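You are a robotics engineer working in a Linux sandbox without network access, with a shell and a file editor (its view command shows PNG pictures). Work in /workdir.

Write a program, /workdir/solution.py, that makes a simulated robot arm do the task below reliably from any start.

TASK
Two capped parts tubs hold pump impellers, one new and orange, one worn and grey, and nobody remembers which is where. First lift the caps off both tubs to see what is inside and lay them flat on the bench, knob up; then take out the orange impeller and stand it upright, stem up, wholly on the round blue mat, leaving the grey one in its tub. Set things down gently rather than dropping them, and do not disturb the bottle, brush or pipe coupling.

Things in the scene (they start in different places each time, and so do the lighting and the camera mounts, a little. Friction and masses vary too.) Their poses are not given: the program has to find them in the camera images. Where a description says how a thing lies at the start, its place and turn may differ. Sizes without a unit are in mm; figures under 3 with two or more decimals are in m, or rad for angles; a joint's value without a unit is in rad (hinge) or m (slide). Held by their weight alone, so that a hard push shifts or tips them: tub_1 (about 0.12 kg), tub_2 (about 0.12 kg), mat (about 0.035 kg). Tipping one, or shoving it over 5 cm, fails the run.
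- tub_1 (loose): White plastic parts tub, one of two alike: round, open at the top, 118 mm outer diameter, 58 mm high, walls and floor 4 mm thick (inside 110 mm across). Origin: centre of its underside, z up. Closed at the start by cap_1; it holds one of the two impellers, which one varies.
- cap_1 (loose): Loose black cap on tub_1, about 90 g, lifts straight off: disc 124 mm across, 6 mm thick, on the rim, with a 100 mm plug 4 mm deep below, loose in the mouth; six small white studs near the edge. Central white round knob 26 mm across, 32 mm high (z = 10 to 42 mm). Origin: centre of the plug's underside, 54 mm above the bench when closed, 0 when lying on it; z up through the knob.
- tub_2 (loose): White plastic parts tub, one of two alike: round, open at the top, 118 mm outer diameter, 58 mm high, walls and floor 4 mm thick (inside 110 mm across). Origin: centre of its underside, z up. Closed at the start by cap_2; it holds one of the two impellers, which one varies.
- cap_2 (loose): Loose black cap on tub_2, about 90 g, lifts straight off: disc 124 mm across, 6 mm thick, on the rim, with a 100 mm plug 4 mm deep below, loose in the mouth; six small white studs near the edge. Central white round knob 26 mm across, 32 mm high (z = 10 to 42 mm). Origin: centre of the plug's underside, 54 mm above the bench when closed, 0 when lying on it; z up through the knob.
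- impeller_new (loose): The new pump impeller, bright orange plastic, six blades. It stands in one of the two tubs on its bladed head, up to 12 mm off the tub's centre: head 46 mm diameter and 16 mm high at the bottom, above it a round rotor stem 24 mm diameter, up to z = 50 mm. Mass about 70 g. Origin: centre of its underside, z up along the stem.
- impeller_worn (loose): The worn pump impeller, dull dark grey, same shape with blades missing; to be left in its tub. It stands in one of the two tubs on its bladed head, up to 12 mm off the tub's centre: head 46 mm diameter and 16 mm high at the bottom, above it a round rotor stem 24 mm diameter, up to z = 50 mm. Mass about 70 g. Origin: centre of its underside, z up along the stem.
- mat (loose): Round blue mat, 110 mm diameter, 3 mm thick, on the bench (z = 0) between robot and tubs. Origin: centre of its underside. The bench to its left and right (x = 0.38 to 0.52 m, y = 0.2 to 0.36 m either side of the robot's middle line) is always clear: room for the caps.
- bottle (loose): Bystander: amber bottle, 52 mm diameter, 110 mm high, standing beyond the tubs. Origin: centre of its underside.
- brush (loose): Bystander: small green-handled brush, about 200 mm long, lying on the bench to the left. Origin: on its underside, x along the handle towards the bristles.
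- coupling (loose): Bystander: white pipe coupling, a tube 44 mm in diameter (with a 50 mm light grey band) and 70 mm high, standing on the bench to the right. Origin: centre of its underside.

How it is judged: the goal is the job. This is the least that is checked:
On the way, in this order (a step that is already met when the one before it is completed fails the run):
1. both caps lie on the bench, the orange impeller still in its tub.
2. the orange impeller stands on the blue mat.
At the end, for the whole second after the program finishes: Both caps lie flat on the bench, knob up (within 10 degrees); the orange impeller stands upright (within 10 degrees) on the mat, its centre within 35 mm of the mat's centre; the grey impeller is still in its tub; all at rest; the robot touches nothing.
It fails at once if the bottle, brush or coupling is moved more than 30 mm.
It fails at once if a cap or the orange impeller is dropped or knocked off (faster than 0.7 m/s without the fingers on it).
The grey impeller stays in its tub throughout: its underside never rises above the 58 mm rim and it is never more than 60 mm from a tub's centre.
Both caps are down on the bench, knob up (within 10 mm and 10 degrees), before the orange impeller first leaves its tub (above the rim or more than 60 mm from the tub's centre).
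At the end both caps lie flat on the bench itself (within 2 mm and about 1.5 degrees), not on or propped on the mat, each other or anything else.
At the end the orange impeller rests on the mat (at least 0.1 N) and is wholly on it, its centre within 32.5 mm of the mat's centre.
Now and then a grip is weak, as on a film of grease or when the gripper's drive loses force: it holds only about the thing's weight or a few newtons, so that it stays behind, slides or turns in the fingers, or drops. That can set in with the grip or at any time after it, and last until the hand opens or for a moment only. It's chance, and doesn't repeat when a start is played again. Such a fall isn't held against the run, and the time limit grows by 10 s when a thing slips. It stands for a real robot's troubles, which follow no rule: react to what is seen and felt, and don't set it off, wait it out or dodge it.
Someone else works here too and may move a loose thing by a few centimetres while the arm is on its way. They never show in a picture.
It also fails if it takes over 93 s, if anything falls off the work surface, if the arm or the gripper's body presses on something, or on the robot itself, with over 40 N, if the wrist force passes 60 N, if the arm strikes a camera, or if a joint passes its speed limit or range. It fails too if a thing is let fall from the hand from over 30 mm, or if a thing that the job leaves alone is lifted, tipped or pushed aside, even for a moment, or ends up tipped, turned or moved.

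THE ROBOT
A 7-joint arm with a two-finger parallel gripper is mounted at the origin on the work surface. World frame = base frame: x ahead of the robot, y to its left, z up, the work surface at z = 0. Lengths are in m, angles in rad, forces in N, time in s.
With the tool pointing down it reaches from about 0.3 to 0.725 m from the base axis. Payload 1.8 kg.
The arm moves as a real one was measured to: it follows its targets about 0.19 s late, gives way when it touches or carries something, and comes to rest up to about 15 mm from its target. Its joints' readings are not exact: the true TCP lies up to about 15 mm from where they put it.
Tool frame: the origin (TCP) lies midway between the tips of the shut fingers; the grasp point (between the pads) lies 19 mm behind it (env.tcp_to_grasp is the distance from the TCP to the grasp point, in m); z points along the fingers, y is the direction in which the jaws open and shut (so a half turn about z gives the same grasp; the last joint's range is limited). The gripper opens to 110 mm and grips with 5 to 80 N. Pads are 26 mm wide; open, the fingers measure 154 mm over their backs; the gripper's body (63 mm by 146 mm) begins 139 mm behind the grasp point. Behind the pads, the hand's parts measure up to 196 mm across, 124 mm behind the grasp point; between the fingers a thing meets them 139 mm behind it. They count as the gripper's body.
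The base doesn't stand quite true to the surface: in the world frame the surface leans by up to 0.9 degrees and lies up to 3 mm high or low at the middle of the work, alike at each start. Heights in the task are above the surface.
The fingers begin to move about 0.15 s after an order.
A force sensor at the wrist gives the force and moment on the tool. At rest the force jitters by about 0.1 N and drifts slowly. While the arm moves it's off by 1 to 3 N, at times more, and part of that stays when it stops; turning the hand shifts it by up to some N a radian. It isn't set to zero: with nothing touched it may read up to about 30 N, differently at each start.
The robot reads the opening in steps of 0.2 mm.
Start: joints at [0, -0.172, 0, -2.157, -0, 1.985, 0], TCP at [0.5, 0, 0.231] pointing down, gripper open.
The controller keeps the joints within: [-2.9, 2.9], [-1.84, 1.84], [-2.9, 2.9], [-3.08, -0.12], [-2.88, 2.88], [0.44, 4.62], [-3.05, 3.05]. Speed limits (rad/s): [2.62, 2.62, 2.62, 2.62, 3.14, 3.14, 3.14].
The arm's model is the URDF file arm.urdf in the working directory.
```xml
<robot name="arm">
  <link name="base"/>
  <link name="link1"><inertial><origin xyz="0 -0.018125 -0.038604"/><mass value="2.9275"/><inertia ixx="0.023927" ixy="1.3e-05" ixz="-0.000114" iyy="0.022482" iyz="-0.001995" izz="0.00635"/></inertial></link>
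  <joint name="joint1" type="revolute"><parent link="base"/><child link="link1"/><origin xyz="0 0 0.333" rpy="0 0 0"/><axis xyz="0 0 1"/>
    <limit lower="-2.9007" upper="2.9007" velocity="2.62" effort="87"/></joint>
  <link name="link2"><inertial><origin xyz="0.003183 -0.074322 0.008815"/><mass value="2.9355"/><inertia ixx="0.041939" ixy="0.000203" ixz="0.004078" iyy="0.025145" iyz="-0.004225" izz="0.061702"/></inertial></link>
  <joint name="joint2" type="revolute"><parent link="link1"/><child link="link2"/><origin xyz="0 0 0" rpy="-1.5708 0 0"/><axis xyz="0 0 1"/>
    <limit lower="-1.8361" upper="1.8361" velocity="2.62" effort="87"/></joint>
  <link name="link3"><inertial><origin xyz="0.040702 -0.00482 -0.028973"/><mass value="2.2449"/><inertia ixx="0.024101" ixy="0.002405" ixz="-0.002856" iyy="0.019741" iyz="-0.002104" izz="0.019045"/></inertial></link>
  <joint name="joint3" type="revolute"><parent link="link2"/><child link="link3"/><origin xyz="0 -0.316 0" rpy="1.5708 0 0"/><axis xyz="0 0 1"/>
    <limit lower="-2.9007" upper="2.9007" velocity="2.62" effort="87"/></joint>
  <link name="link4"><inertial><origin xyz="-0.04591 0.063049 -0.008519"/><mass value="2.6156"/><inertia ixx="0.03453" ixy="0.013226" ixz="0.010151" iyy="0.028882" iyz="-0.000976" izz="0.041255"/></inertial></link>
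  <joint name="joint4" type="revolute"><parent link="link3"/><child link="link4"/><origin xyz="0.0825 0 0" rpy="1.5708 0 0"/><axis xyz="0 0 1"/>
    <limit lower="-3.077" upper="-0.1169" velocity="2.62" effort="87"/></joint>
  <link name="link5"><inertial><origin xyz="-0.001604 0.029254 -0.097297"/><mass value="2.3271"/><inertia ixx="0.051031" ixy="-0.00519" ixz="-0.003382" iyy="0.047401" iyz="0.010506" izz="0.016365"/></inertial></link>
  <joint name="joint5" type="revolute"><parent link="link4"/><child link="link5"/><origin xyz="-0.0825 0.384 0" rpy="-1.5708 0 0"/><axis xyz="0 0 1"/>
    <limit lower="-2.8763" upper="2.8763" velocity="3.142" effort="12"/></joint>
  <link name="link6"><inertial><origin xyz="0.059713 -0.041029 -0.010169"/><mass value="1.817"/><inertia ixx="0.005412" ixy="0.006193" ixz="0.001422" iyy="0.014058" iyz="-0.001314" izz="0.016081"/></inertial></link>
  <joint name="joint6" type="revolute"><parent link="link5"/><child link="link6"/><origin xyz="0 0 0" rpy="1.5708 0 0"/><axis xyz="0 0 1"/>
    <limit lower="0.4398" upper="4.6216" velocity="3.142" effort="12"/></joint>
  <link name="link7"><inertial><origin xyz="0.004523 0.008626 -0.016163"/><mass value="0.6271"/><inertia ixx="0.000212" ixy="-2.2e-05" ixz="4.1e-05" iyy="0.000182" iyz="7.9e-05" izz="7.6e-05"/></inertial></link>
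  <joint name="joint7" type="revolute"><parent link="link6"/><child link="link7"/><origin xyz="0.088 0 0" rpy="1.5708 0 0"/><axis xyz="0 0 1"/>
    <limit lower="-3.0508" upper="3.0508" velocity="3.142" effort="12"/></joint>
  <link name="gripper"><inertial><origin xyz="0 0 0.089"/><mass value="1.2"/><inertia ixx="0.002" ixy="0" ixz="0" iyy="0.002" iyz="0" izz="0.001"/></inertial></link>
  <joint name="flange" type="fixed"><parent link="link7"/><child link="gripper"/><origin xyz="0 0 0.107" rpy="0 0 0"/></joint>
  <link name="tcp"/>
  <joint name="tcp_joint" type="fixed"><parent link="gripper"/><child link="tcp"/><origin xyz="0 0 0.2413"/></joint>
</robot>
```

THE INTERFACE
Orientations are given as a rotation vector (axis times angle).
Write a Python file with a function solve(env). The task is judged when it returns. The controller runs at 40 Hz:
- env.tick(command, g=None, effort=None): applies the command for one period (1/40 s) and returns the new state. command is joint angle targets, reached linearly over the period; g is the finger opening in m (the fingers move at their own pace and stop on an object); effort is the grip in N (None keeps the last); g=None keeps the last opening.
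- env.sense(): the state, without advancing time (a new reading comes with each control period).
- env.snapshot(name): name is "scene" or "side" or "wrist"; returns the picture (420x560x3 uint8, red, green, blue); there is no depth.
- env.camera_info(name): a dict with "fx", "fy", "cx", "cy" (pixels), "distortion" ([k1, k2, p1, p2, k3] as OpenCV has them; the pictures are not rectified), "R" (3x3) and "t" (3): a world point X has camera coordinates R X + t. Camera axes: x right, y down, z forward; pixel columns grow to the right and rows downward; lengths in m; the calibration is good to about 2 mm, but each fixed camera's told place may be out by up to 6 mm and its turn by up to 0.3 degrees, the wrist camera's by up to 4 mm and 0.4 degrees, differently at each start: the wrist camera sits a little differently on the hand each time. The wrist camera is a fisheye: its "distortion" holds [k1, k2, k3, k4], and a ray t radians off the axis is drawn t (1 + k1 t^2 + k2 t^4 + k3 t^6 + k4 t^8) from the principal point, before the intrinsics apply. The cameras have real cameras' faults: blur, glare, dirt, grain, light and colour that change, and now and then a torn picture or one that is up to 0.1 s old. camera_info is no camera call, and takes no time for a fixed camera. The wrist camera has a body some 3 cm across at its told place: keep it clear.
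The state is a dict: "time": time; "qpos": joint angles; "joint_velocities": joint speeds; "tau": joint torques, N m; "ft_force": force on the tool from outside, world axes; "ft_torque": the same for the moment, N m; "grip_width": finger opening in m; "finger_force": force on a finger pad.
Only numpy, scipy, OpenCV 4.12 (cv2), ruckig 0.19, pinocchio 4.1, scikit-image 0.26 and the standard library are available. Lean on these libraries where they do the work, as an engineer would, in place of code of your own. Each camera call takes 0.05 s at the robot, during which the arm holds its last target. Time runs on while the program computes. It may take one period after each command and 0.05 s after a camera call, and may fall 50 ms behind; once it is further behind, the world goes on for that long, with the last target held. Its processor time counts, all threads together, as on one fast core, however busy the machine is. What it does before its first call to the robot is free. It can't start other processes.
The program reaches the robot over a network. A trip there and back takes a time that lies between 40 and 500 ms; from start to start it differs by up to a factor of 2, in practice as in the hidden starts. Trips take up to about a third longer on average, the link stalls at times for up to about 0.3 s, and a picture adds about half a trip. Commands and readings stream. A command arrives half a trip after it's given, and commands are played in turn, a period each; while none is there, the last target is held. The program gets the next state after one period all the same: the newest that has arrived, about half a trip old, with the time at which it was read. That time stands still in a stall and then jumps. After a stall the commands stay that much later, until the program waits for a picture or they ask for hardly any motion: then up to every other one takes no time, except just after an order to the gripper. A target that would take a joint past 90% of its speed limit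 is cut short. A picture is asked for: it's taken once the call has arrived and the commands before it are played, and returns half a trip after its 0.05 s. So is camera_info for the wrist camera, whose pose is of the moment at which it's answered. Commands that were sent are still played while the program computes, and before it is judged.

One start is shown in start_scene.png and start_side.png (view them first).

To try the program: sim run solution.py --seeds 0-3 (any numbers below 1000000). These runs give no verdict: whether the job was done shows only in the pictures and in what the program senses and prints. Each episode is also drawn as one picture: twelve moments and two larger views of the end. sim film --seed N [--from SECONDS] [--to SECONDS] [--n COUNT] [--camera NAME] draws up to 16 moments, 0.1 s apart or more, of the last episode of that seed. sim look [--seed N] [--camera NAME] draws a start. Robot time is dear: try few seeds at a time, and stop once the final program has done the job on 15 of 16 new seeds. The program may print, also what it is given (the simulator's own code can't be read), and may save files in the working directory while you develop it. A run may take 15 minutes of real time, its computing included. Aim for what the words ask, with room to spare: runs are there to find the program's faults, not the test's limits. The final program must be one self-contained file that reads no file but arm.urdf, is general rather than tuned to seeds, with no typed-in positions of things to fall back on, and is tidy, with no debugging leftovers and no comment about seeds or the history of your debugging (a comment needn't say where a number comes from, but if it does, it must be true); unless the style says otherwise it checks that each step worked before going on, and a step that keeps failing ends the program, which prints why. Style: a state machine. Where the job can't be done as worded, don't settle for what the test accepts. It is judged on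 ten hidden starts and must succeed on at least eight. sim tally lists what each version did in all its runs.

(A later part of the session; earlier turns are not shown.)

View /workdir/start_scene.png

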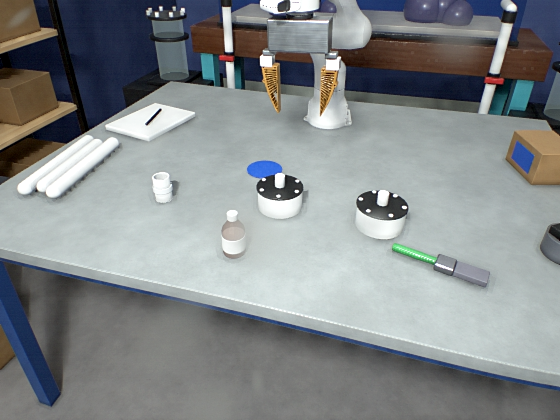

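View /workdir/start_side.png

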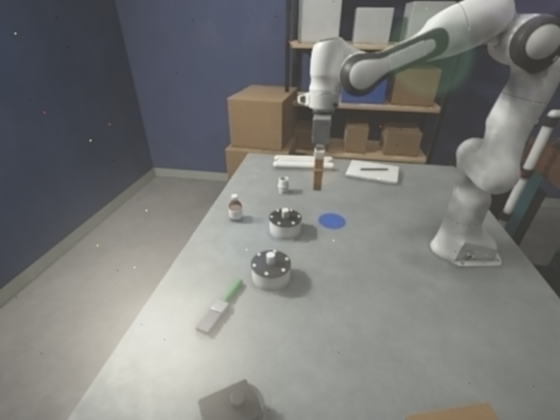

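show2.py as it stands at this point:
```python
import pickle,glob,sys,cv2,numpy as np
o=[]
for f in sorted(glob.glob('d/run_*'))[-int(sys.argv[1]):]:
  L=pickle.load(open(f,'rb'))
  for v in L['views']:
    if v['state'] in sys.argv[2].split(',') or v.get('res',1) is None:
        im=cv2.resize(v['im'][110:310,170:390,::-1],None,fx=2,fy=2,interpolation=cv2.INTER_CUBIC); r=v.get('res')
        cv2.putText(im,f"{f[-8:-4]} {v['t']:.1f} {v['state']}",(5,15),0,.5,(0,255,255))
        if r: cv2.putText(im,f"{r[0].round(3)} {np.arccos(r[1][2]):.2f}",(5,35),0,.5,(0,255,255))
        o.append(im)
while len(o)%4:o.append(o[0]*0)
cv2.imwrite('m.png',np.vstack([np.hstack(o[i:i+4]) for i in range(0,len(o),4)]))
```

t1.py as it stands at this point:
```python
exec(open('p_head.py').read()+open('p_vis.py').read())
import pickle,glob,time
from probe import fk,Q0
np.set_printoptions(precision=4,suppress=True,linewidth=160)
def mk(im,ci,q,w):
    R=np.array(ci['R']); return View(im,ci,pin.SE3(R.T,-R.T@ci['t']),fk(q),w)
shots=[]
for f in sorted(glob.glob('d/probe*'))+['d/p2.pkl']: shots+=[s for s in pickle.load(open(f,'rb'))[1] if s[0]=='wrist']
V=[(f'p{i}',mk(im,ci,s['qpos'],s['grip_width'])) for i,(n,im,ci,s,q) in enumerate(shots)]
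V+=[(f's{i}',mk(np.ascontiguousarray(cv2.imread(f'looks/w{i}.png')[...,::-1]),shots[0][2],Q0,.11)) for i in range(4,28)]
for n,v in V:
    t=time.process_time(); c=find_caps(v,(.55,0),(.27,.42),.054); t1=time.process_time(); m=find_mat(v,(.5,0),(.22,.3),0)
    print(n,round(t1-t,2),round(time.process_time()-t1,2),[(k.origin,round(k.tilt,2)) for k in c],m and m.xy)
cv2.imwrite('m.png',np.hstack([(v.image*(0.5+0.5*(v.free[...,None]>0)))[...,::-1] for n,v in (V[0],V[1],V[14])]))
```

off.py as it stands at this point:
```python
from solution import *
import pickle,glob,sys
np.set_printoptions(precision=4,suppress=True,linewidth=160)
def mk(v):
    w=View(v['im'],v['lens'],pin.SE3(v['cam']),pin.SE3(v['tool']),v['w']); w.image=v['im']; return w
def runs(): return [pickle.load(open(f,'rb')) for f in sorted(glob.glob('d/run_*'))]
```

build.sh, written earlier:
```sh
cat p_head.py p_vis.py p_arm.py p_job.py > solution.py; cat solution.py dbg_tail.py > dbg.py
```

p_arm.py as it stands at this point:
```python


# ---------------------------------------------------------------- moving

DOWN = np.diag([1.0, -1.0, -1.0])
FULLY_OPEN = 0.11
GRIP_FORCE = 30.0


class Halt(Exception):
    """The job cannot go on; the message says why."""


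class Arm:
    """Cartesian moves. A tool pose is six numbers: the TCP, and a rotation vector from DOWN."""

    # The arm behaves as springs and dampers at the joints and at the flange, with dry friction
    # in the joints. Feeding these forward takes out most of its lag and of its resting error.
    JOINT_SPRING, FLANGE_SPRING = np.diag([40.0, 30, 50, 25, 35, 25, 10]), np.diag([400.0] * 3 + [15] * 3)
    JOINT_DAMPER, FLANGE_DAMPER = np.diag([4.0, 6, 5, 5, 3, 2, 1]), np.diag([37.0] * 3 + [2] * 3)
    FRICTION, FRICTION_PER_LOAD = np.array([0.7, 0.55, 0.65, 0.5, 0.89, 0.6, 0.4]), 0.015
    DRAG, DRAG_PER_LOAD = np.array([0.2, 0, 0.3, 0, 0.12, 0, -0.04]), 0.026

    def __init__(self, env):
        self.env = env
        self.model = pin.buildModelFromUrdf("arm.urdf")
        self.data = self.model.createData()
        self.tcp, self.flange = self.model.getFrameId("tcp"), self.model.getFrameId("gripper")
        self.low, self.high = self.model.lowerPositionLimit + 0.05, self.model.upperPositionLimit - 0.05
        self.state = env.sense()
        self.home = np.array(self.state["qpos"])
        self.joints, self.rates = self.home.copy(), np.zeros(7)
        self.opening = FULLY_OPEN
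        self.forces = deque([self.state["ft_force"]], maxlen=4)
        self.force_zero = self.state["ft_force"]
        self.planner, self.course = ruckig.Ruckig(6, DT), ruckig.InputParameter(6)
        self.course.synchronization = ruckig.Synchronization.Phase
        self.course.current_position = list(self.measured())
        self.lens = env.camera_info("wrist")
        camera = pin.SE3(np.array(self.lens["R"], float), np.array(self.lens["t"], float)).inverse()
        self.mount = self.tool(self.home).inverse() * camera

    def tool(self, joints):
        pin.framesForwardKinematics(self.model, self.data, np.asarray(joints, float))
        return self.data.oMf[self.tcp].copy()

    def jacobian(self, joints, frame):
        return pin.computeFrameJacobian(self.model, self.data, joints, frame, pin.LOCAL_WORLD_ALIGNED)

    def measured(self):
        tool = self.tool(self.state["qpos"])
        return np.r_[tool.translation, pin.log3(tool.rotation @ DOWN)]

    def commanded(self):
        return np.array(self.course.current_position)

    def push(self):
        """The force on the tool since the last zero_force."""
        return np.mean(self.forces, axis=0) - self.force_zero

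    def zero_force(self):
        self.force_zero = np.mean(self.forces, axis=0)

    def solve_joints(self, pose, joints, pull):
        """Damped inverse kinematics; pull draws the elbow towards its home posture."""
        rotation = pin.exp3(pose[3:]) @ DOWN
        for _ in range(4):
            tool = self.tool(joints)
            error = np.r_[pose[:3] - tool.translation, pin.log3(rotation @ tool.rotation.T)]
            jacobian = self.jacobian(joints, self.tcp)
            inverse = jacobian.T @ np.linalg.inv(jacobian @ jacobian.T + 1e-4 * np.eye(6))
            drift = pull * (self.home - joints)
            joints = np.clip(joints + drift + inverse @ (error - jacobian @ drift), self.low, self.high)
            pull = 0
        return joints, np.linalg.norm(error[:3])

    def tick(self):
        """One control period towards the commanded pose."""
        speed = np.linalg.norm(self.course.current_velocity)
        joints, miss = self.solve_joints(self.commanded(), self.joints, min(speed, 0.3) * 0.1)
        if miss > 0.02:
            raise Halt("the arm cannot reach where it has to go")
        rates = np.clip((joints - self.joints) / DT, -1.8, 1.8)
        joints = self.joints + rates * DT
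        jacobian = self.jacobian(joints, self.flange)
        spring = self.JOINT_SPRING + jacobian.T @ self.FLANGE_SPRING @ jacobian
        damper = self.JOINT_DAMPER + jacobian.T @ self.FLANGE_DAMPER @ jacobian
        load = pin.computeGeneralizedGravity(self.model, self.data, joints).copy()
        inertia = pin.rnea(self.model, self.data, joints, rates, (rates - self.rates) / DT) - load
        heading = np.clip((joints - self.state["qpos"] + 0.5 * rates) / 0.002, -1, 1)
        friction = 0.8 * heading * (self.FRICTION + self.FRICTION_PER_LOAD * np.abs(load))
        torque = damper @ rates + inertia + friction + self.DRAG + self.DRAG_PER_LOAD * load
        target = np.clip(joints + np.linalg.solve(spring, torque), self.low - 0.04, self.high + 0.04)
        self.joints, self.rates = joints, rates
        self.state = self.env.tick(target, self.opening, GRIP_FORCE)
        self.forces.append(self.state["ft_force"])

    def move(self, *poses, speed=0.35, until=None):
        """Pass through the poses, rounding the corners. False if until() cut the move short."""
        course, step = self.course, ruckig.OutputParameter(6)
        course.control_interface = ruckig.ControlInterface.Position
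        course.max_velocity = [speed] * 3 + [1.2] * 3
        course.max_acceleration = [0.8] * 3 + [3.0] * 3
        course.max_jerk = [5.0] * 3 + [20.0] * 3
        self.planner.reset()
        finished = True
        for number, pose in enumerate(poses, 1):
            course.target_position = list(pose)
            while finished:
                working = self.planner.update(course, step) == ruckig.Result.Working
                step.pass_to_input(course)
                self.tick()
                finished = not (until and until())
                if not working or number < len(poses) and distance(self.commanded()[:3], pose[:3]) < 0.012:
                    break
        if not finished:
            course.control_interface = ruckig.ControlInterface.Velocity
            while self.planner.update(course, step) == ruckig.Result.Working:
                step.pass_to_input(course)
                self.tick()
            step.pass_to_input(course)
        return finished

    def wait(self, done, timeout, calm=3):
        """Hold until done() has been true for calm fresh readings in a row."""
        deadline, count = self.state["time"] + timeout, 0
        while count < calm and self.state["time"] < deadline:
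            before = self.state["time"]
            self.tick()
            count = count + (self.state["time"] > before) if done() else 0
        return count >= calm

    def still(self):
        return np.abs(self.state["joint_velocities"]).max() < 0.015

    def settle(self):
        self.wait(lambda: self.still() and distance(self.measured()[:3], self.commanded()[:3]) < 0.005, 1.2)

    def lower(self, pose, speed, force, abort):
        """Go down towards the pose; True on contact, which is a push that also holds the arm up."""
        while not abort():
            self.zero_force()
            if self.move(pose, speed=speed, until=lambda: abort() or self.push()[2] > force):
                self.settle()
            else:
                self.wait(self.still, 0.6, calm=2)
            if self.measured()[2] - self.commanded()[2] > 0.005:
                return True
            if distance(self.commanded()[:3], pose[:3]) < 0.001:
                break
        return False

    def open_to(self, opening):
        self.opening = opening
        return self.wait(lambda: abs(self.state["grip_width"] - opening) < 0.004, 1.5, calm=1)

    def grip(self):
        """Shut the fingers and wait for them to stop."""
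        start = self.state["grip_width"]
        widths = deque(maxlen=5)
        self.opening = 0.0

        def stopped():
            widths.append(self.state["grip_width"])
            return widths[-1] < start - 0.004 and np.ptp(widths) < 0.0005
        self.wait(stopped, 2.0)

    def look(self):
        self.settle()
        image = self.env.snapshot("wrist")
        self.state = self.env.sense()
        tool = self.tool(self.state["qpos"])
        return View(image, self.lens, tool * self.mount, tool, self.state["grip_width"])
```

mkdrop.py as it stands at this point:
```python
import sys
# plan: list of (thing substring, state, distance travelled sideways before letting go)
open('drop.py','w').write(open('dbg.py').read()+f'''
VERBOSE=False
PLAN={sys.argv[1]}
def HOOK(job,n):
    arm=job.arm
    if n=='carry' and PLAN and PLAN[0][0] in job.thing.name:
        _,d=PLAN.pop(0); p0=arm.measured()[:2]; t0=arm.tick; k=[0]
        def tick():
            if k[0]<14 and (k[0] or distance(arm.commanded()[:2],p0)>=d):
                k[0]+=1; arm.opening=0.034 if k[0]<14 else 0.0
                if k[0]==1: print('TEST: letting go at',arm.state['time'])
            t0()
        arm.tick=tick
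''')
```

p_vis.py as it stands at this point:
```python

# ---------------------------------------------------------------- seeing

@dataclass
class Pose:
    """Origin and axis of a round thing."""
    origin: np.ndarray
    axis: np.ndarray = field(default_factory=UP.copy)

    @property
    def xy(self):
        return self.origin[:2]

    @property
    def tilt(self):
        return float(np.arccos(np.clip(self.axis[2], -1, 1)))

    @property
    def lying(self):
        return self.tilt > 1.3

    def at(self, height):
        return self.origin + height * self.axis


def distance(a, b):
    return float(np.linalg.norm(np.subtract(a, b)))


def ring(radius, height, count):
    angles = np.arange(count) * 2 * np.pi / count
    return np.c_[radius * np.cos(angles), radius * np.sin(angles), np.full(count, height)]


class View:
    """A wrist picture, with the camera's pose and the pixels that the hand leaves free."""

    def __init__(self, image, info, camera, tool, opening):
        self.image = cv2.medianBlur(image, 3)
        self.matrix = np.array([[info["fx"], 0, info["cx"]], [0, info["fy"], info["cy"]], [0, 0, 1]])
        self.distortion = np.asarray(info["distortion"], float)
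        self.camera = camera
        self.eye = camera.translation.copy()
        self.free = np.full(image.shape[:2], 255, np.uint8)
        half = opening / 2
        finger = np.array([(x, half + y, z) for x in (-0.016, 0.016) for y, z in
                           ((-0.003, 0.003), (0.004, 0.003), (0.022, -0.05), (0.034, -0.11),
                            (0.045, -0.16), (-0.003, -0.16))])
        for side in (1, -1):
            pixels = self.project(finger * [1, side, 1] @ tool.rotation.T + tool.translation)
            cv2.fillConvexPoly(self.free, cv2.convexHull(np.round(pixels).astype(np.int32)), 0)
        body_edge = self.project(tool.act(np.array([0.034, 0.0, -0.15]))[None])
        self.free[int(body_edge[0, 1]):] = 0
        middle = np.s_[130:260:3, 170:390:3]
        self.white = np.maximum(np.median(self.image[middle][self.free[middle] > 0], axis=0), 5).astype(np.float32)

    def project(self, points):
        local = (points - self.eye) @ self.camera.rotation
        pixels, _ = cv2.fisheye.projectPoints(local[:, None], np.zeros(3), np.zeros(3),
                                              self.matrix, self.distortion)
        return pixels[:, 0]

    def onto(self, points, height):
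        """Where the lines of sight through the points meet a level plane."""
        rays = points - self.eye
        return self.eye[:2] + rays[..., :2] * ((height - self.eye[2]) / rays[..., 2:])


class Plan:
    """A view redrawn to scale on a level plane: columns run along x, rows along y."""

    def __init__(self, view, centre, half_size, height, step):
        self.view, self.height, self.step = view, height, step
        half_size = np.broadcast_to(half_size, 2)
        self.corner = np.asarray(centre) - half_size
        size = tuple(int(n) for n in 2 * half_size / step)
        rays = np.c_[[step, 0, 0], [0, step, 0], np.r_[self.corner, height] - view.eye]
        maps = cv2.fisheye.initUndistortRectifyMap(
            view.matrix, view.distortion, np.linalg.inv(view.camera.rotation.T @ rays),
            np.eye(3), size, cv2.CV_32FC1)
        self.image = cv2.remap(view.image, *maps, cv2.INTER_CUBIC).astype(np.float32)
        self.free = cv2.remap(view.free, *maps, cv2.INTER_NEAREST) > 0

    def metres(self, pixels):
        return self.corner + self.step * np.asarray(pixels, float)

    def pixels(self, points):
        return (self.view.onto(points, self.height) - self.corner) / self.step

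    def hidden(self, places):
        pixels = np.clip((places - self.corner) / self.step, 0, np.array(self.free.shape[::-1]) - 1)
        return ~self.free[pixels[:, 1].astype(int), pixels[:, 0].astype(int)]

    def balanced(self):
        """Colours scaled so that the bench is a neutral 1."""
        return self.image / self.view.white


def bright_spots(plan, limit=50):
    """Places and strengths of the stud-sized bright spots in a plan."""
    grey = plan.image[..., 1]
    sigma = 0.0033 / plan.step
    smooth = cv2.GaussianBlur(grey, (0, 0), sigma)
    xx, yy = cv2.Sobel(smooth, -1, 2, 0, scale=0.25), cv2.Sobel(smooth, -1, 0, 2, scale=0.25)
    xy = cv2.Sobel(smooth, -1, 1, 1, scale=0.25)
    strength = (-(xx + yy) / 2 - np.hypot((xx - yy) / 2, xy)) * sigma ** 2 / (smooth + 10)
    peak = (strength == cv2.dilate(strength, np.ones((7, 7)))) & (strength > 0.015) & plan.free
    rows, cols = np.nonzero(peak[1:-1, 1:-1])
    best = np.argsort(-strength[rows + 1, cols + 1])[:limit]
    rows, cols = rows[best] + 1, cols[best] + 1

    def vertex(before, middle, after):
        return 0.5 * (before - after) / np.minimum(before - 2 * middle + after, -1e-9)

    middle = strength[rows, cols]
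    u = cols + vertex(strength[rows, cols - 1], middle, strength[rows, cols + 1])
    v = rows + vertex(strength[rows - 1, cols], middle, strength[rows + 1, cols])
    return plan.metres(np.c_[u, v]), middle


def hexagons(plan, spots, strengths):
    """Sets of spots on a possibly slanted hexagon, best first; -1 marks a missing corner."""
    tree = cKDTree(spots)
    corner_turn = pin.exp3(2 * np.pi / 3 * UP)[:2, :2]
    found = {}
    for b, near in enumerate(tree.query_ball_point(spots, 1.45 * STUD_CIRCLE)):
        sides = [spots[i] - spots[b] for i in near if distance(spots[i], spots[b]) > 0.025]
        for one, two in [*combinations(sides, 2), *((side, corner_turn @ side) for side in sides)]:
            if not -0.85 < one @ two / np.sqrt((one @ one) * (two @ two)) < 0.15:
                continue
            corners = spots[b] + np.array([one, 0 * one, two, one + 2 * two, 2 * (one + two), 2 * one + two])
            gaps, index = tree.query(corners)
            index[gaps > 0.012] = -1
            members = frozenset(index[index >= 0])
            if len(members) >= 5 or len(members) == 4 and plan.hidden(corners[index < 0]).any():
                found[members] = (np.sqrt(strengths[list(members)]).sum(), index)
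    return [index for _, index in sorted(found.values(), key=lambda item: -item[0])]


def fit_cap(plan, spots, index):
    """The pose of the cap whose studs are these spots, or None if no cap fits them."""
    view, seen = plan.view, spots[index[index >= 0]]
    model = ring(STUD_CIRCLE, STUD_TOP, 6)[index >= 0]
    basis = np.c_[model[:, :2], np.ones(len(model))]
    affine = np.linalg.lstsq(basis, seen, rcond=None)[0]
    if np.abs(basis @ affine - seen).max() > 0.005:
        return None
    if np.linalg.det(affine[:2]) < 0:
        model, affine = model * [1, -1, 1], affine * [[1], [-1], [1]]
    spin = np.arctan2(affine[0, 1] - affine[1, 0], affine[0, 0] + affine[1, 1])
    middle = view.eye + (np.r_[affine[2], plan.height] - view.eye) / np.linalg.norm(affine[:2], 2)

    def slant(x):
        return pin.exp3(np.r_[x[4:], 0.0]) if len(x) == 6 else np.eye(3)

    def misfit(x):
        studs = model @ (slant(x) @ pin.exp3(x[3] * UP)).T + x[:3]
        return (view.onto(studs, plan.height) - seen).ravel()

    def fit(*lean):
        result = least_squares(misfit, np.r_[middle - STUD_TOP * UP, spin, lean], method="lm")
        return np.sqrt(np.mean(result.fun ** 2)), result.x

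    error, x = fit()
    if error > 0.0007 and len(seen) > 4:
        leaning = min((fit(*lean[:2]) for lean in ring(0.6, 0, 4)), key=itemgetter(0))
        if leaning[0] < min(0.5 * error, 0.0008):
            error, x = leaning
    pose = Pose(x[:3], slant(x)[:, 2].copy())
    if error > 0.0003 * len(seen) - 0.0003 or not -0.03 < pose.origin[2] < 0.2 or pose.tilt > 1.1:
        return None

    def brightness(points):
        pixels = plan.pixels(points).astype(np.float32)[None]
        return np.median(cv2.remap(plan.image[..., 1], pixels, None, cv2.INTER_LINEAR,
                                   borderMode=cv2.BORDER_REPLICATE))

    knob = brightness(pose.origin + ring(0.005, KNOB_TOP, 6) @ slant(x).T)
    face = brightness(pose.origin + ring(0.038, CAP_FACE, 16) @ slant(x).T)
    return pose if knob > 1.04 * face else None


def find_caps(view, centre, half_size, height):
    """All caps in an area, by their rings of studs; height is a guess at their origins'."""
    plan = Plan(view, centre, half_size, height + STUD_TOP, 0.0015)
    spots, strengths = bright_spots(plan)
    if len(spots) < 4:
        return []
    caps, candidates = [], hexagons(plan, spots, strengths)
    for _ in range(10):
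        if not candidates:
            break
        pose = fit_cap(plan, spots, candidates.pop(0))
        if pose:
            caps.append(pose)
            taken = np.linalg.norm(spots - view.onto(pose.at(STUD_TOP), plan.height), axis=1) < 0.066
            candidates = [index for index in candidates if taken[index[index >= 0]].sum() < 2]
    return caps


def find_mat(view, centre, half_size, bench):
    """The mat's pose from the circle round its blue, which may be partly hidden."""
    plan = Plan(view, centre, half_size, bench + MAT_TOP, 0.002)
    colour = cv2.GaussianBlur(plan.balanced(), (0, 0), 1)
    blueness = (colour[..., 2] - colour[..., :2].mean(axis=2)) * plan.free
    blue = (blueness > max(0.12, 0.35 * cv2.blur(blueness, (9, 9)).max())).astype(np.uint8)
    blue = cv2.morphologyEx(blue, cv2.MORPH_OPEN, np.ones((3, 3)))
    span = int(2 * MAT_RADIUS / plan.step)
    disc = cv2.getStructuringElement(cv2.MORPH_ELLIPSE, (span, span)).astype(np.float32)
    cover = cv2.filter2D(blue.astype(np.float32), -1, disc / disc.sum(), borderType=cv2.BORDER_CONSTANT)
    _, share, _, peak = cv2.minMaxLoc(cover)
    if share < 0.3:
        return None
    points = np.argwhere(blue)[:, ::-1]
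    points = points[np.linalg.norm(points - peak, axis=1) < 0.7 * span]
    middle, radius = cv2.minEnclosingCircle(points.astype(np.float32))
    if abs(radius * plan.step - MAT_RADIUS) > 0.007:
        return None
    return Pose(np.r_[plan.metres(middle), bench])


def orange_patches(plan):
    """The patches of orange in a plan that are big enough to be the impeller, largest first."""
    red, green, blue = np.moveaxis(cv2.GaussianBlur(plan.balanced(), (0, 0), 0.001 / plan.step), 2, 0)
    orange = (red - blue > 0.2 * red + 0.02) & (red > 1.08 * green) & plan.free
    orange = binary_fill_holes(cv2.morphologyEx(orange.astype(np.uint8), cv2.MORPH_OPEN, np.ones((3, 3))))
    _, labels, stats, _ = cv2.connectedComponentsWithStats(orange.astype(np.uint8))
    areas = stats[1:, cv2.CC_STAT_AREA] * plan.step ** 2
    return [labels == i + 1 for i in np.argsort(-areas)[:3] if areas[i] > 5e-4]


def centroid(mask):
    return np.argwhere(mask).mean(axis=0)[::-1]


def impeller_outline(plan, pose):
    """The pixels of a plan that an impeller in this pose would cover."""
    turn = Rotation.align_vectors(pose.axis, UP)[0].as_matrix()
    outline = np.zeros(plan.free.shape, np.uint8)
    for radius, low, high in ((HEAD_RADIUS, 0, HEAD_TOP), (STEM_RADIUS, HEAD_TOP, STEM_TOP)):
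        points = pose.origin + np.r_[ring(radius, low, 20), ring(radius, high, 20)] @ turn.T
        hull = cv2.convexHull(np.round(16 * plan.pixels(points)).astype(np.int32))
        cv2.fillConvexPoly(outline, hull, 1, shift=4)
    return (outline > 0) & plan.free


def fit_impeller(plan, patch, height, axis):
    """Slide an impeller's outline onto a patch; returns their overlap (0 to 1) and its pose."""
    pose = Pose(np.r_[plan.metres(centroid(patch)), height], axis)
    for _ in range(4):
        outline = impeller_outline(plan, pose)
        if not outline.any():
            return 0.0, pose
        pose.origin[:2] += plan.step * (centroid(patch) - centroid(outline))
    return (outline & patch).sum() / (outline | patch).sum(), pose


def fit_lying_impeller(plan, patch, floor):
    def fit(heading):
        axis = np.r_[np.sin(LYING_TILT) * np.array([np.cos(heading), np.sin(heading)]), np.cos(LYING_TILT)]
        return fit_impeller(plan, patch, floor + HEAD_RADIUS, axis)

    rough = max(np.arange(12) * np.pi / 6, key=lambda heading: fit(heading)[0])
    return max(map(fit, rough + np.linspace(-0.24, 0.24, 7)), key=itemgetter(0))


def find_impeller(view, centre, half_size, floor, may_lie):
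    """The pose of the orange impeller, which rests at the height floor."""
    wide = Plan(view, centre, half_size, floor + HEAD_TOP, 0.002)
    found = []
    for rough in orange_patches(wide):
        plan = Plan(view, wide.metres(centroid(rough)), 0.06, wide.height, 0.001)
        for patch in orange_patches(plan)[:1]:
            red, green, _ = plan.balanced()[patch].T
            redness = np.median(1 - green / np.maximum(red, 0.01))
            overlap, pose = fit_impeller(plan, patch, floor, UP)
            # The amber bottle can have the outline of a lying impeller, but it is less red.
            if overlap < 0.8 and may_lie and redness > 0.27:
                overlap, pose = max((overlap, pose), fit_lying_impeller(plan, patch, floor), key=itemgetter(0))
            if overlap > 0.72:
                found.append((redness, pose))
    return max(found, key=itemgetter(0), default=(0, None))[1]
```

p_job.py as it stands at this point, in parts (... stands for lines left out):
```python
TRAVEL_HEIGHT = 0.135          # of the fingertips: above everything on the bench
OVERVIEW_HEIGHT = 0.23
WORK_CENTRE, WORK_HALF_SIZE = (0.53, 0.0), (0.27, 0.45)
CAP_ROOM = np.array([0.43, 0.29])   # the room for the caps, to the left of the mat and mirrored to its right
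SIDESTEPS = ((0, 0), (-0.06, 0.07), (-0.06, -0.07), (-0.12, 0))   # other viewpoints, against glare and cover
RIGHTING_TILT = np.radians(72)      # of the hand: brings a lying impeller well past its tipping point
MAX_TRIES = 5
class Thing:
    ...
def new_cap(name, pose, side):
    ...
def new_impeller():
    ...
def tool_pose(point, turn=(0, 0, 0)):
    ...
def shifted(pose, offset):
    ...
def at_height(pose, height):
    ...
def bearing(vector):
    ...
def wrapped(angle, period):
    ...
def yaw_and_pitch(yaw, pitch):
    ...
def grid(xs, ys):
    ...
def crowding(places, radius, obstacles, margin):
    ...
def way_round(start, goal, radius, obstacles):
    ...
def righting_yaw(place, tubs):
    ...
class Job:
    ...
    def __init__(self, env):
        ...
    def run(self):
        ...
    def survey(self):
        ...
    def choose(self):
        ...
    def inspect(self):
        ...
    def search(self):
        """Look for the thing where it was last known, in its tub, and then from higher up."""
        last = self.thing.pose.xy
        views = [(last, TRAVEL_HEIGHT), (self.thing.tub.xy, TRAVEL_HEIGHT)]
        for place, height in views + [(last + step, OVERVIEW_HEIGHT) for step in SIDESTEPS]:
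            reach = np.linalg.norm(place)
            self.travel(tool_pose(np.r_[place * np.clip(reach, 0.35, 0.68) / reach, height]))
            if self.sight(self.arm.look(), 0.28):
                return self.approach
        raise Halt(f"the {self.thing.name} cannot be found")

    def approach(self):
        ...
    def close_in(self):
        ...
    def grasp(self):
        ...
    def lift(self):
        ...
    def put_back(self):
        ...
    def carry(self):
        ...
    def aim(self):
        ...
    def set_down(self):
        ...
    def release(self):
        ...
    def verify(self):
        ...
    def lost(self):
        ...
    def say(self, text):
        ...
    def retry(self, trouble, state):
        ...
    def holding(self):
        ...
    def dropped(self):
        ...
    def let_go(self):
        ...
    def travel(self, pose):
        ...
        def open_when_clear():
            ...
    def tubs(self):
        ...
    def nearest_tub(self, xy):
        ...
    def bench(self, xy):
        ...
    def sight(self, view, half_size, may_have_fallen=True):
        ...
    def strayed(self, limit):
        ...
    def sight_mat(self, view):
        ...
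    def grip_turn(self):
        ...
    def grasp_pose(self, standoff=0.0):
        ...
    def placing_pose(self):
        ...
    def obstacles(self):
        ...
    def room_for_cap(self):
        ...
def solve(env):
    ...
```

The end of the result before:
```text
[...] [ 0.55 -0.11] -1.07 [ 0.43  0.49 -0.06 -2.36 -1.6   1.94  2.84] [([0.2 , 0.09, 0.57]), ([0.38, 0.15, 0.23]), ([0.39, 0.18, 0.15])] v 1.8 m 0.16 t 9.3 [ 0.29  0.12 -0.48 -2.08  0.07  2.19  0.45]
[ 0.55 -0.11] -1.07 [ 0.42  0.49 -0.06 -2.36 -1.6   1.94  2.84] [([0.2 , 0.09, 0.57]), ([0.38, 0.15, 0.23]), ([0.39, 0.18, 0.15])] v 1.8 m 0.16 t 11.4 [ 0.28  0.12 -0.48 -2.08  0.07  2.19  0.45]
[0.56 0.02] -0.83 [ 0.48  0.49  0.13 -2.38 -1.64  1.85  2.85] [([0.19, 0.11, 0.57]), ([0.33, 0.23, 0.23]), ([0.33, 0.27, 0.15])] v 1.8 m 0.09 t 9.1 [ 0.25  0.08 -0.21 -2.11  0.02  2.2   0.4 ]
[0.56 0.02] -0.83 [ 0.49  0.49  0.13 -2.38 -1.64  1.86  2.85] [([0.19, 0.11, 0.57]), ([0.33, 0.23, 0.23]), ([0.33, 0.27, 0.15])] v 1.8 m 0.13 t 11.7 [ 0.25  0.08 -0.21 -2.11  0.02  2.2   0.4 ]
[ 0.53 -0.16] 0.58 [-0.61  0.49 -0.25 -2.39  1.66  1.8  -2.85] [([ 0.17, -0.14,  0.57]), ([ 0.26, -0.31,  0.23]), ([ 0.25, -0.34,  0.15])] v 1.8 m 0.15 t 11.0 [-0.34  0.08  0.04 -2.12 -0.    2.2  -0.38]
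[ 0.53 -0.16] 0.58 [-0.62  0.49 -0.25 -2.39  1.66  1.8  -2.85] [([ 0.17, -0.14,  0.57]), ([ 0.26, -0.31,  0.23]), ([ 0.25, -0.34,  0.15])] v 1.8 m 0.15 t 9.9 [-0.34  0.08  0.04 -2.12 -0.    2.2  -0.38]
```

```bash
cd /workdir; sed -i 's/\[speed\] \* 3 + \[1.2\] \* 3/[speed] * 3 + [0.5, 0.5, 1.2]/' p_arm.py; sh build.sh; python3 t8.py | sed 's/.*v /v /'; python3 mkdrop.py "[('imp',0.009)]"; sed -i 's/^VERBOSE=False/VERBOSE=True/' drop.py; sim run drop.py --seeds 8-9 | awk '/^seed|peaks/||$1+0>36||/TEST/'
```

```text
v 1.51 m 0.08 t 11.2 [ 0.18 -0.31 -0.11 -2.56 -0.04  2.25  0.1 ]
v 1.51 m 0.07 t 13.7 [ 0.18 -0.31 -0.11 -2.56 -0.04  2.25  0.1 ]
v 1.8 m 0.11 t 13.7 [ 0.02  0.15  0.13 -2.02 -0.02  2.17  0.16]
v 1.8 m 0.11 t 11.7 [ 0.02  0.15  0.13 -2.02 -0.02  2.17  0.16]
v 1.8 m 0.14 t 13.7 [-0.19 -0.27  0.54 -2.47  0.17  2.24  0.22]
v 1.8 m 0.12 t 10.6 [-0.2  -0.27  0.54 -2.47  0.17  2.24  0.22]
v 1.36 m 0.1 t 13.4 [-0.23 -0.18 -0.06 -2.43 -0.01  2.25 -0.28]
v 1.36 m 0.1 t 11.8 [-0.23 -0.18 -0.06 -2.43 -0.01  2.25 -0.28]
v 1.8 m 0.16 t 11.5 [-0.04  0.11 -0.16 -2.08  0.02  2.19 -0.21]
v 1.8 m 0.16 t 13.6 [-0.04  0.11 -0.16 -2.08  0.02  2.19 -0.21]
v 1.68 m 0.09 t 11.4 [ 0.05  0.08 -0.01 -2.11  0.    2.2   0.04]
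v 1.68 m 0.13 t 14.0 [ 0.05  0.08 -0.01 -2.11  0.    2.2   0.04]
v 1.42 m 0.15 t 13.4 [-0.17  0.08 -0.13 -2.12  0.01  2.2  -0.3 ]
v 1.42 m 0.15 t 12.3 [-0.17  0.08 -0.13 -2.12  0.01  2.2  -0.3 ]
seed 8: ran (58.21 s, 0.13 s of it while the program computed)
  peaks (forces smoothed over 0.04 s; joint_speed as a share of its limit): {'wrist_N': 10.13, 'joint_speed': 0.5}; upsets: ['mat was moved 16 mm at 15.0 s']
          37.0 sight close_in True [ 0.5821 -0.1532  0.0065] tilt 0.00 tcp [ 0.5838 -0.1508  0.0316] err [-0.5  1.2  1.1  3.7 -1.6  1.3]
          37.8 lift w 0.0213 ff 30.0 push [-0.3  0.1  0.7] tcp [ 0.5824 -0.1522  0.0312] goal [ 0.43        0.29       -0.00175937]
    TEST: letting go at 39.1917
     40.2 s  the orange impeller slipped from the fingers
          42.1 sight search True [ 0.5948 -0.1398  0.0065] tilt 0.00 tcp [ 0.5649 -0.1266  0.1355] err [-0.7 -0.1  0.5 -1.5 -2.1  1. ]
          43.4 sight approach True [ 0.5941 -0.1406  0.0065] tilt 0.00 tcp [ 0.5937 -0.1393  0.1357] err [-1.1  0.5  0.7 -2.1 -0.9 -1.4]
          44.7 sight close_in True [ 0.5936 -0.1375  0.0065] tilt 0.00 tcp [ 0.5935 -0.1407  0.0728] err [-0.7 -0.1  0.3 -2.3  1.9 -1.6]
          46.9 sight close_in True [ 0.5931 -0.1339  0.0065] tilt 0.00 tcp [ 0.5926 -0.1371  0.0317] err [-1.   0.4  1.2 -1.4  2.5 -0.8]
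          47.9 lift w 0.0213 ff 29.9 push [0.  0.1 0.7] tcp [ 0.5932 -0.1338  0.0313] goal [0.44199567 0.0721171  0.00124063]
          54.5 release w 0.0213 ff 29.9 push [-0.  -0.   0.3] tcp [0.4399 0.0764 0.027 ] goal [0.43782036 0.07619537 0.00124063]
          56.8 sight verify True [0.442  0.0712 0.0022] tilt 0.00 tcp [0.4381 0.0755 0.1348] err [ 0.3 -0.6 -0.2 -2.9 -1.  -1.8]
     56.8 s  the orange impeller is in place, 6 mm from the mat's centre
     56.8 s  done: both caps lie on the bench and the orange impeller stands on the mat
seed 9: ran (71.98 s, 0.15 s of it while the program computed)
  peaks (forces smoothed over 0.04 s; joint_speed as a share of its limit): {'wrist_N': 8.45, 'joint_speed': 0.51}; upsets: ['mat was moved 22 mm at 2.7 s']
          37.8 sight close_in True [0.5895 0.0623 0.0036] tilt 0.00 tcp [0.5888 0.0586 0.0287] err [-1.3 -0.7  1.1 -2.8  1.9 -1.4]
          38.6 lift w 0.0213 ff 30.0 push [ 0.2 -0.1  0.4] tcp [0.5887 0.0617 0.0287] goal [ 0.43       -0.29        0.00377283]
    TEST: letting go at 40.075
     41.1 s  the orange impeller slipped from the fingers
          43.0 sight search False [0.5655 0.0312 0.0036] tilt 0.00 tcp [0.5646 0.0318 0.1353] err [-0.9  0.6  0.3  1.4 -1.8  1.8]
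          44.2 sight search False [0.5655 0.0312 0.0036] tilt 0.00 tcp [0.5867 0.063  0.1356] err [-1.1  1.2  0.6  3.4 -1.4  2.1]
          45.7 sight search True [ 0.5092 -0.0518  0.0266] tilt 1.75 tcp [0.5653 0.0311 0.2297] err [-0.1 -0.1 -0.3 -2.4 -1.2 -1.8]
          48.6 sight approach True [ 0.5082 -0.0441  0.0266] tilt 1.75 tcp [ 0.4925 -0.0795  0.1346] err [-0.5  0.4 -0.4 -3.4  5.5 -1.6]
          50.0 sight close_in True [ 0.509  -0.0403  0.0266] tilt 1.75 tcp [ 0.4886 -0.0711  0.0709] err [-1.2 -0.3 -0.  -4.6  2.4  3.2]
          52.6 sight close_in True [ 0.5071 -0.0359  0.0266] tilt 1.75 tcp [ 0.4893 -0.067   0.0117] err [-1.2  0.1  0.8 -4.5  1.8 -1.7]
          53.4 lift w 0.0213 ff 29.7 push [ 0.1 -0.2 -0.4] tcp [ 0.4919 -0.0653  0.0118] goal [ 0.4681274  -0.09813263  0.00677283]
          65.7 release w 0.0213 ff 29.7 push [-0.4  0.5  1.5] tcp [ 0.4865 -0.088   0.041 ] goal [ 0.46838868 -0.10653642  0.00677283]
          70.5 sight verify True [ 0.477  -0.1211  0.0078] tilt 0.00 tcp [ 0.4681 -0.1054  0.1352] err [-0.3  1.1  0.2  1.3 -2.  -0.2]
     70.5 s  the orange impeller is in place, 16 mm from the mat's centre
     70.5 s  done: both caps lie on the bench and the orange impeller stands on the mat
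seed 8 drawn, picture: /workdir/pics/film_16_8.png
seed 9 drawn, picture: /workdir/pics/film_16_9.png
```

```bash
cd /workdir; sim film --seed 9 --from 60 --to 69 --n 16 --camera scene; python3 show2.py 2 search,aim,verify; sim tally | tail -3
```

View /workdir/m.png

```text
picture: /workdir/pics/part_1_9.png
version 7, drop.py: 2 runs, on seeds 8-9; peak wrist force 8 N, highest fall 26 mm, largest shift of a thing to be left alone 0 mm
version 8, drop.py: 2 runs, on seeds 8-9; peak wrist force 10 N, highest fall 46 mm, largest shift of a thing to be left alone 0 mm
The program as it stands hasn't run.
```

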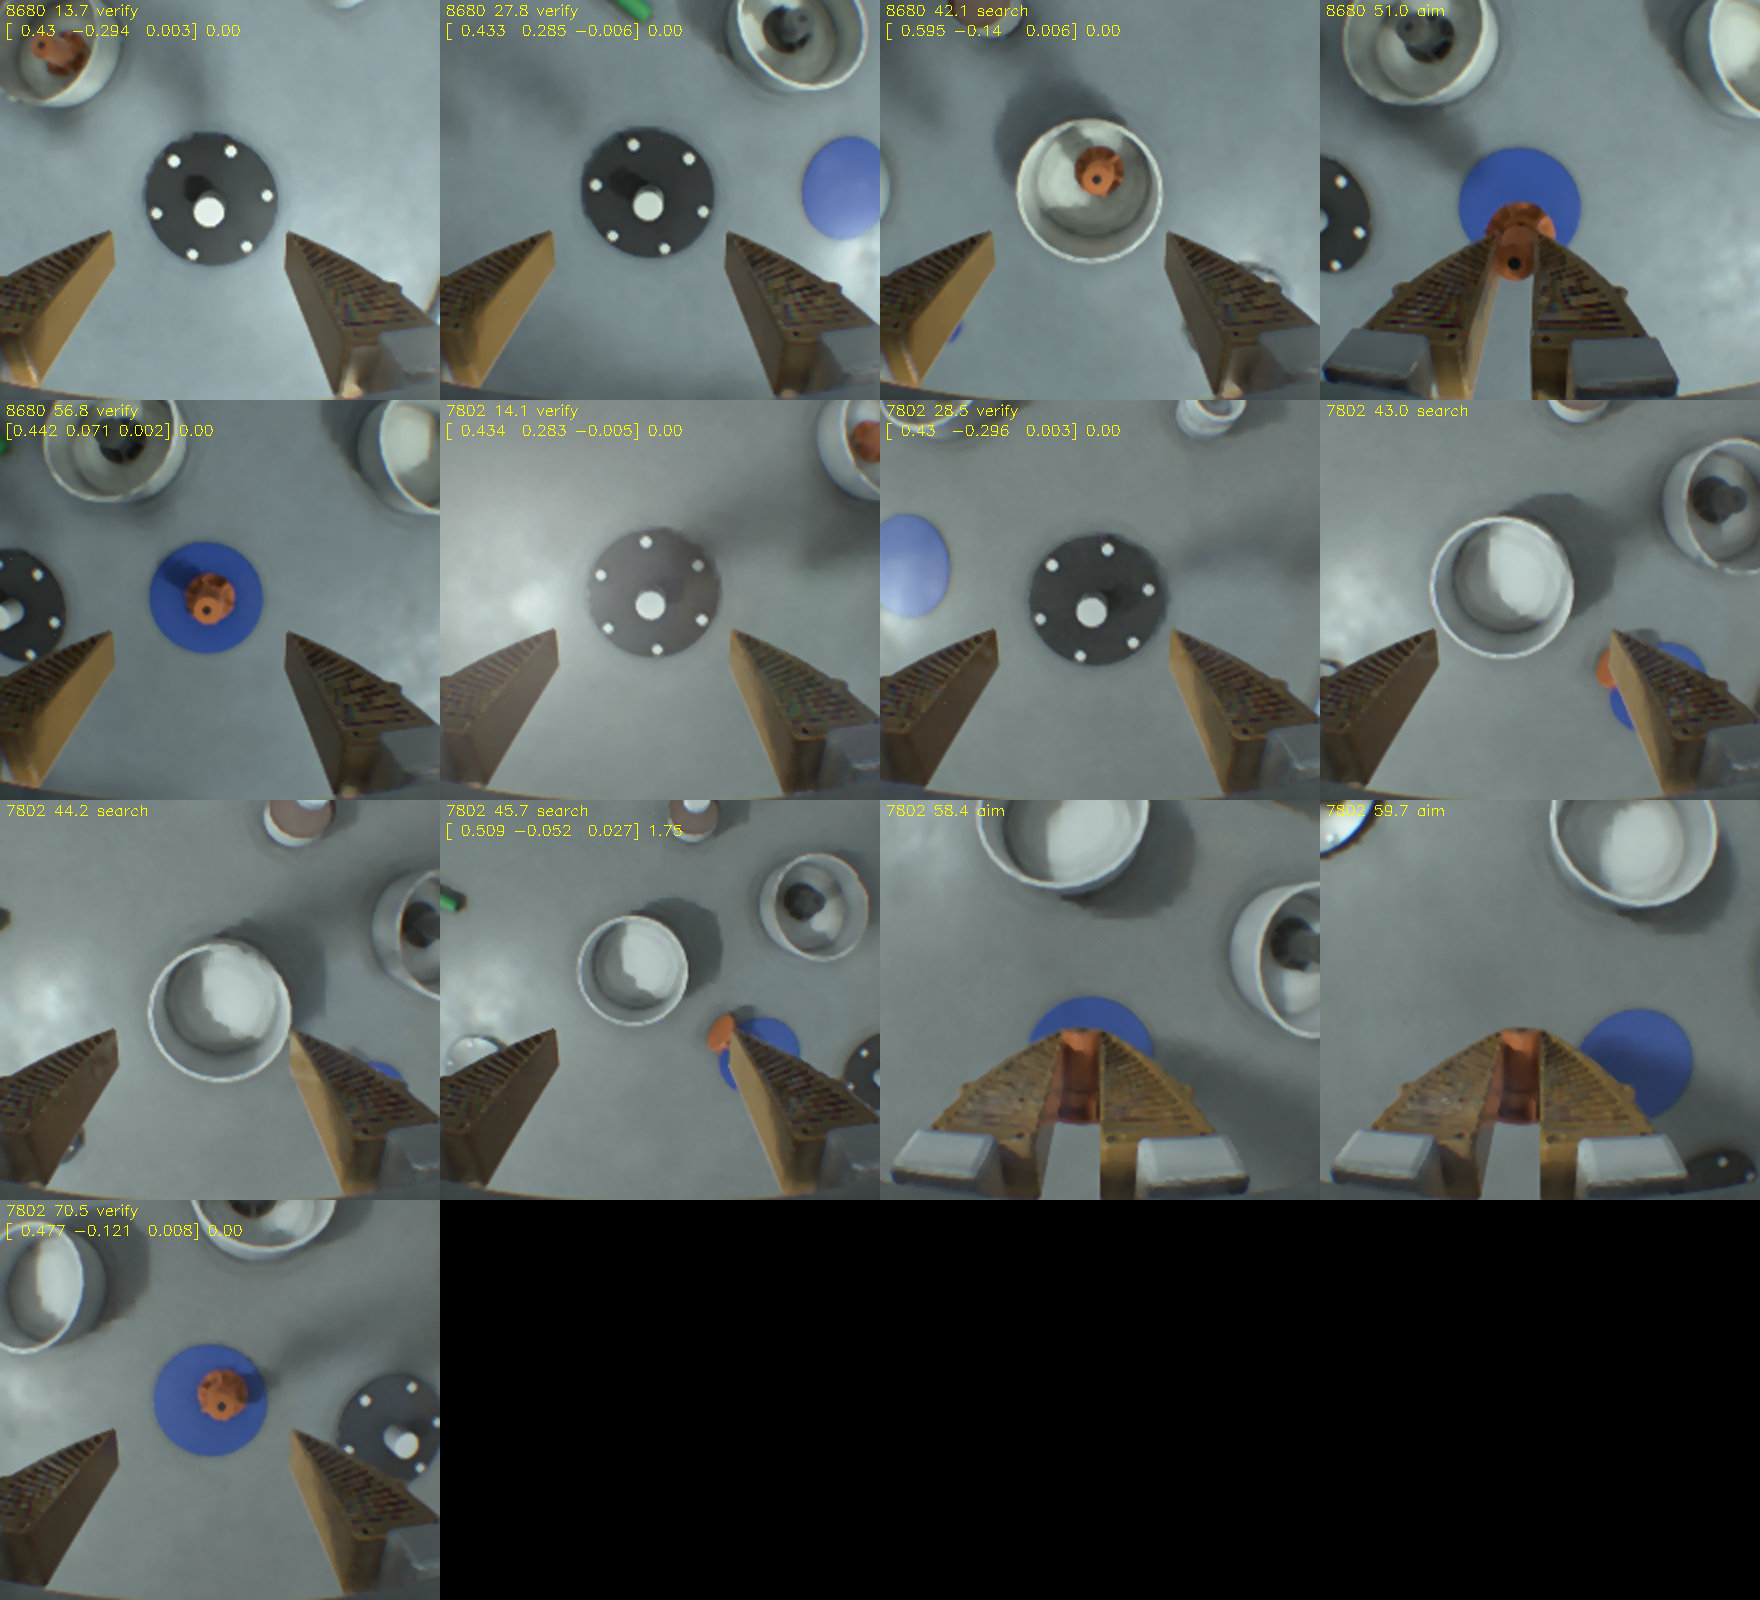

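View /workdir/pics/part_1_9.png

```bash
cd /workdir; python3 - <<'E'
s=open('p_vis.py').read()
a=s.index("    middle, radius = cv2.minEnc"); b=s.index("def orange_patches")
s=s[:a]+'''    edge = plan.metres(cv2.convexHull(points.astype(np.int32))[:, 0])
    fit = least_squares(lambda xy: np.linalg.norm(edge - xy, axis=1) - MAT_RADIUS, edge.mean(axis=0),
                        loss="cauchy", f_scale=0.002)
    return Pose(np.r_[fit.x, bench]) if np.median(np.abs(fit.fun)) < 0.005 else None


'''+s[b:]
s=s.replace("The mat's pose from the circle round its blue, which may be partly hidden.","The mat's pose, from a circle fitted round its blue, which may be partly hidden.")
open('p_vis.py','w').write(s)
s=open('p_job.py').read()
s=s.replace("views = [(last, TRAVEL_HEIGHT),","views = [(last + SIDESTEPS[-1], TRAVEL_HEIGHT),")
open('p_job.py','w').write(s)
E
sh build.sh; python3 t1.py 2>/dev/null| sed 's/.*\] *\[/[/' | tr '\n' ' '; cat > t9.py <<'E'
from off import *
np.set_printoptions(precision=3)
for L in runs():
  m=find_mat(mk(L['views'][0]),WORK_CENTRE,WORK_HALF_SIZE,0); o=[]
  for v in L['views']:
    if v['state'] in('aim','verify'):
        p=find_mat(mk(v),m.xy,.14,v['bench']); o.append(f"{v['state'][0]}{p and ((p.xy-m.xy)*1000).round()}")
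  print(m.xy,*o)
E
python3 t9.py
```

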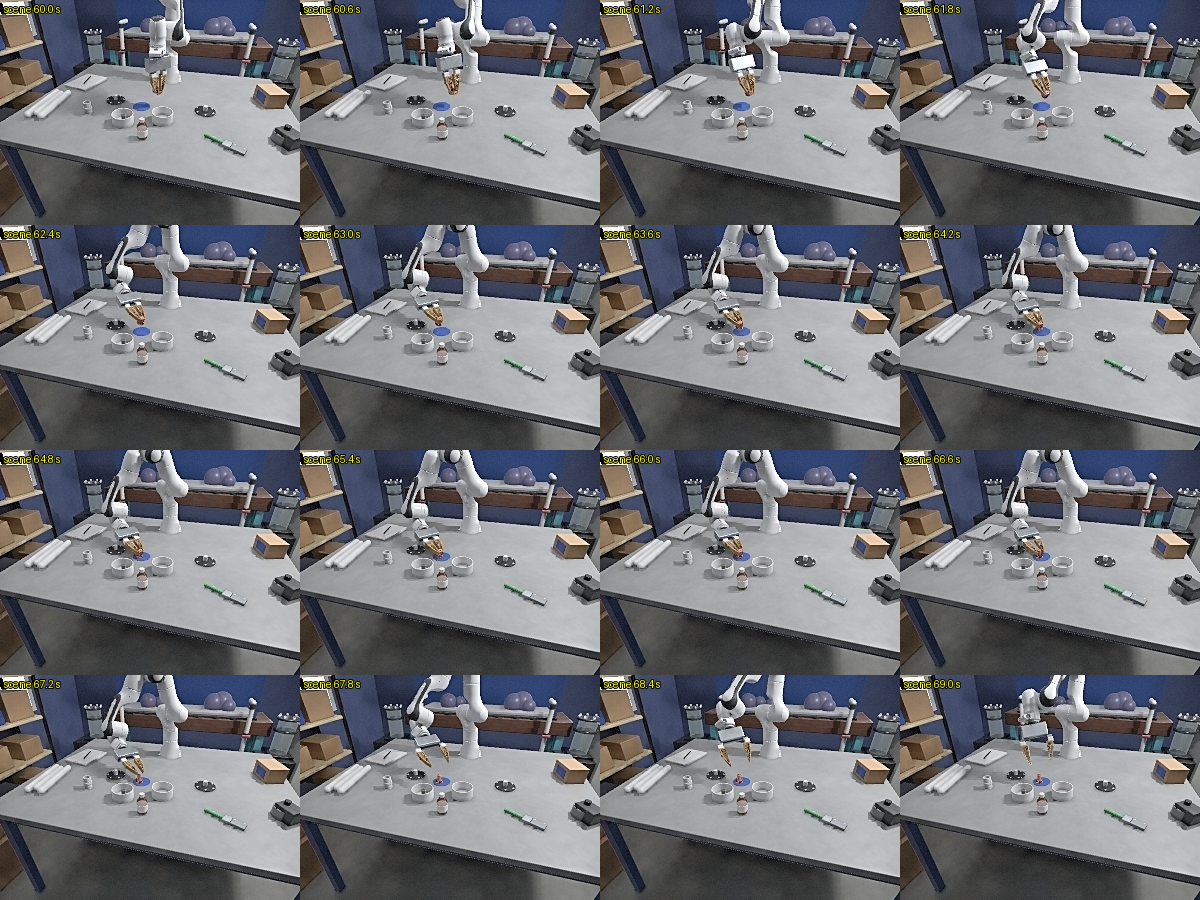

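```text
[ 0.4809 -0.1505] [ 0.4782 -0.1499] [ 0.4797 -0.155 ] [ 0.4762 -0.1462] [ 0.4725 -0.1431] [ 0.4734 -0.1392] [ 0.5193 -0.0228] [ 0.5191 -0.0229] [ 0.5206 -0.0234] [ 0.5162 -0.0208] [ 0.5108 -0.02  ] [ 0.5112 -0.0156] [ 0.5155 -0.0231] p13 0.06 0.01 [(array([0.6752, 0.1796, 0.0399]), 0.0), (array([ 0.6763, -0.0741,  0.0543]), 0.0)] None p14 0.05 0.01 [(array([0.6752, 0.1799, 0.0419]), 0.0), (array([ 0.6767, -0.0732,  0.0558]), 0.0)] None p15 0.06 0.01 [(array([ 0.6766, -0.0731,  0.0555]), 0.0), (array([0.675 , 0.1804, 0.0414]), 0.0)] None p16 0.05 0.01 [(array([0.6823, 0.1723, 0.0518]), 0.0), (array([ 0.6811, -0.0786,  0.0582]), 0.04)] None p17 0.07 0.01 [(array([ 0.6811, -0.0788,  0.058 ]), 0.04), (array([0.6824, 0.1724, 0.0516]), 0.0)] None [0.5741 0.0837] [0.4389 0.1306] [ 0.4358 -0.0574] [0.423  0.1557] [0.4287 0.0562] [ 0.495  -0.0908] [ 0.4313 -0.0209] [0.4225 0.0277] [0.5001 0.1574] [0.4846 0.1496] [ 0.5549 -0.1073] [0.4361 0.1485] [ 0.4461 -0.1319] [ 0.4711 -0.0597] [0.4951 0.0522] [0.447 0.049] [ 0.4251 -0.0668] [ 0.5625 -0.1202] [ 0.4361 -0.1266] [ 0.4233 -0.0899] [ 0.5223 -0.0716] [ 0.5327 -0.1626] [ 0.4397 -0.0364] [0.5544 0.0241] [ 0.48  -0.152] v[ 11. -13.] v[-7.  8.]
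[ 0.461 -0.127] v[-20.  27.] v[-6. 16.] a[-14.  29.] v[-15.  28.]
[ 0.485 -0.055] v[-8. -1.] v[23. -7.] a[16. -4.] v[16. -5.]
[ 0.519 -0.023] v[6. 4.] v[-9.  0.] a[-0.  5.] v[-1.  3.]
[ 0.48  -0.152] v[ 11. -13.] v[-8.  9.] a[-2.  9.] v[-4.  7.]
[0.439 0.131] v[-7. -7.] v[3. 8.] a[1. 9.] v[1. 8.]
[0.574 0.084] v[10.  6.] v[-12.  -3.] a[1. 5.] v[2. 4.]
[0.423 0.156] v[ -9. -14.] v[7. 7.] a[3. 9.] v[3. 8.]
[ 0.436 -0.057] v[9. 2.] v[-7.  3.]
[0.429 0.056] v[-6. -4.] v[14. 14.]
[ 0.495 -0.091] v[-14.  -9.] v[-26.  -7.]
[0.429 0.056] v[-6. -4.] v[14. 14.] a[10. 20.] v[ 9. 19.]
[ 0.495 -0.091] v[-12. -20.] v[-26.  -8.] aNone a[-24. -18.] v[-28. -18.]
```

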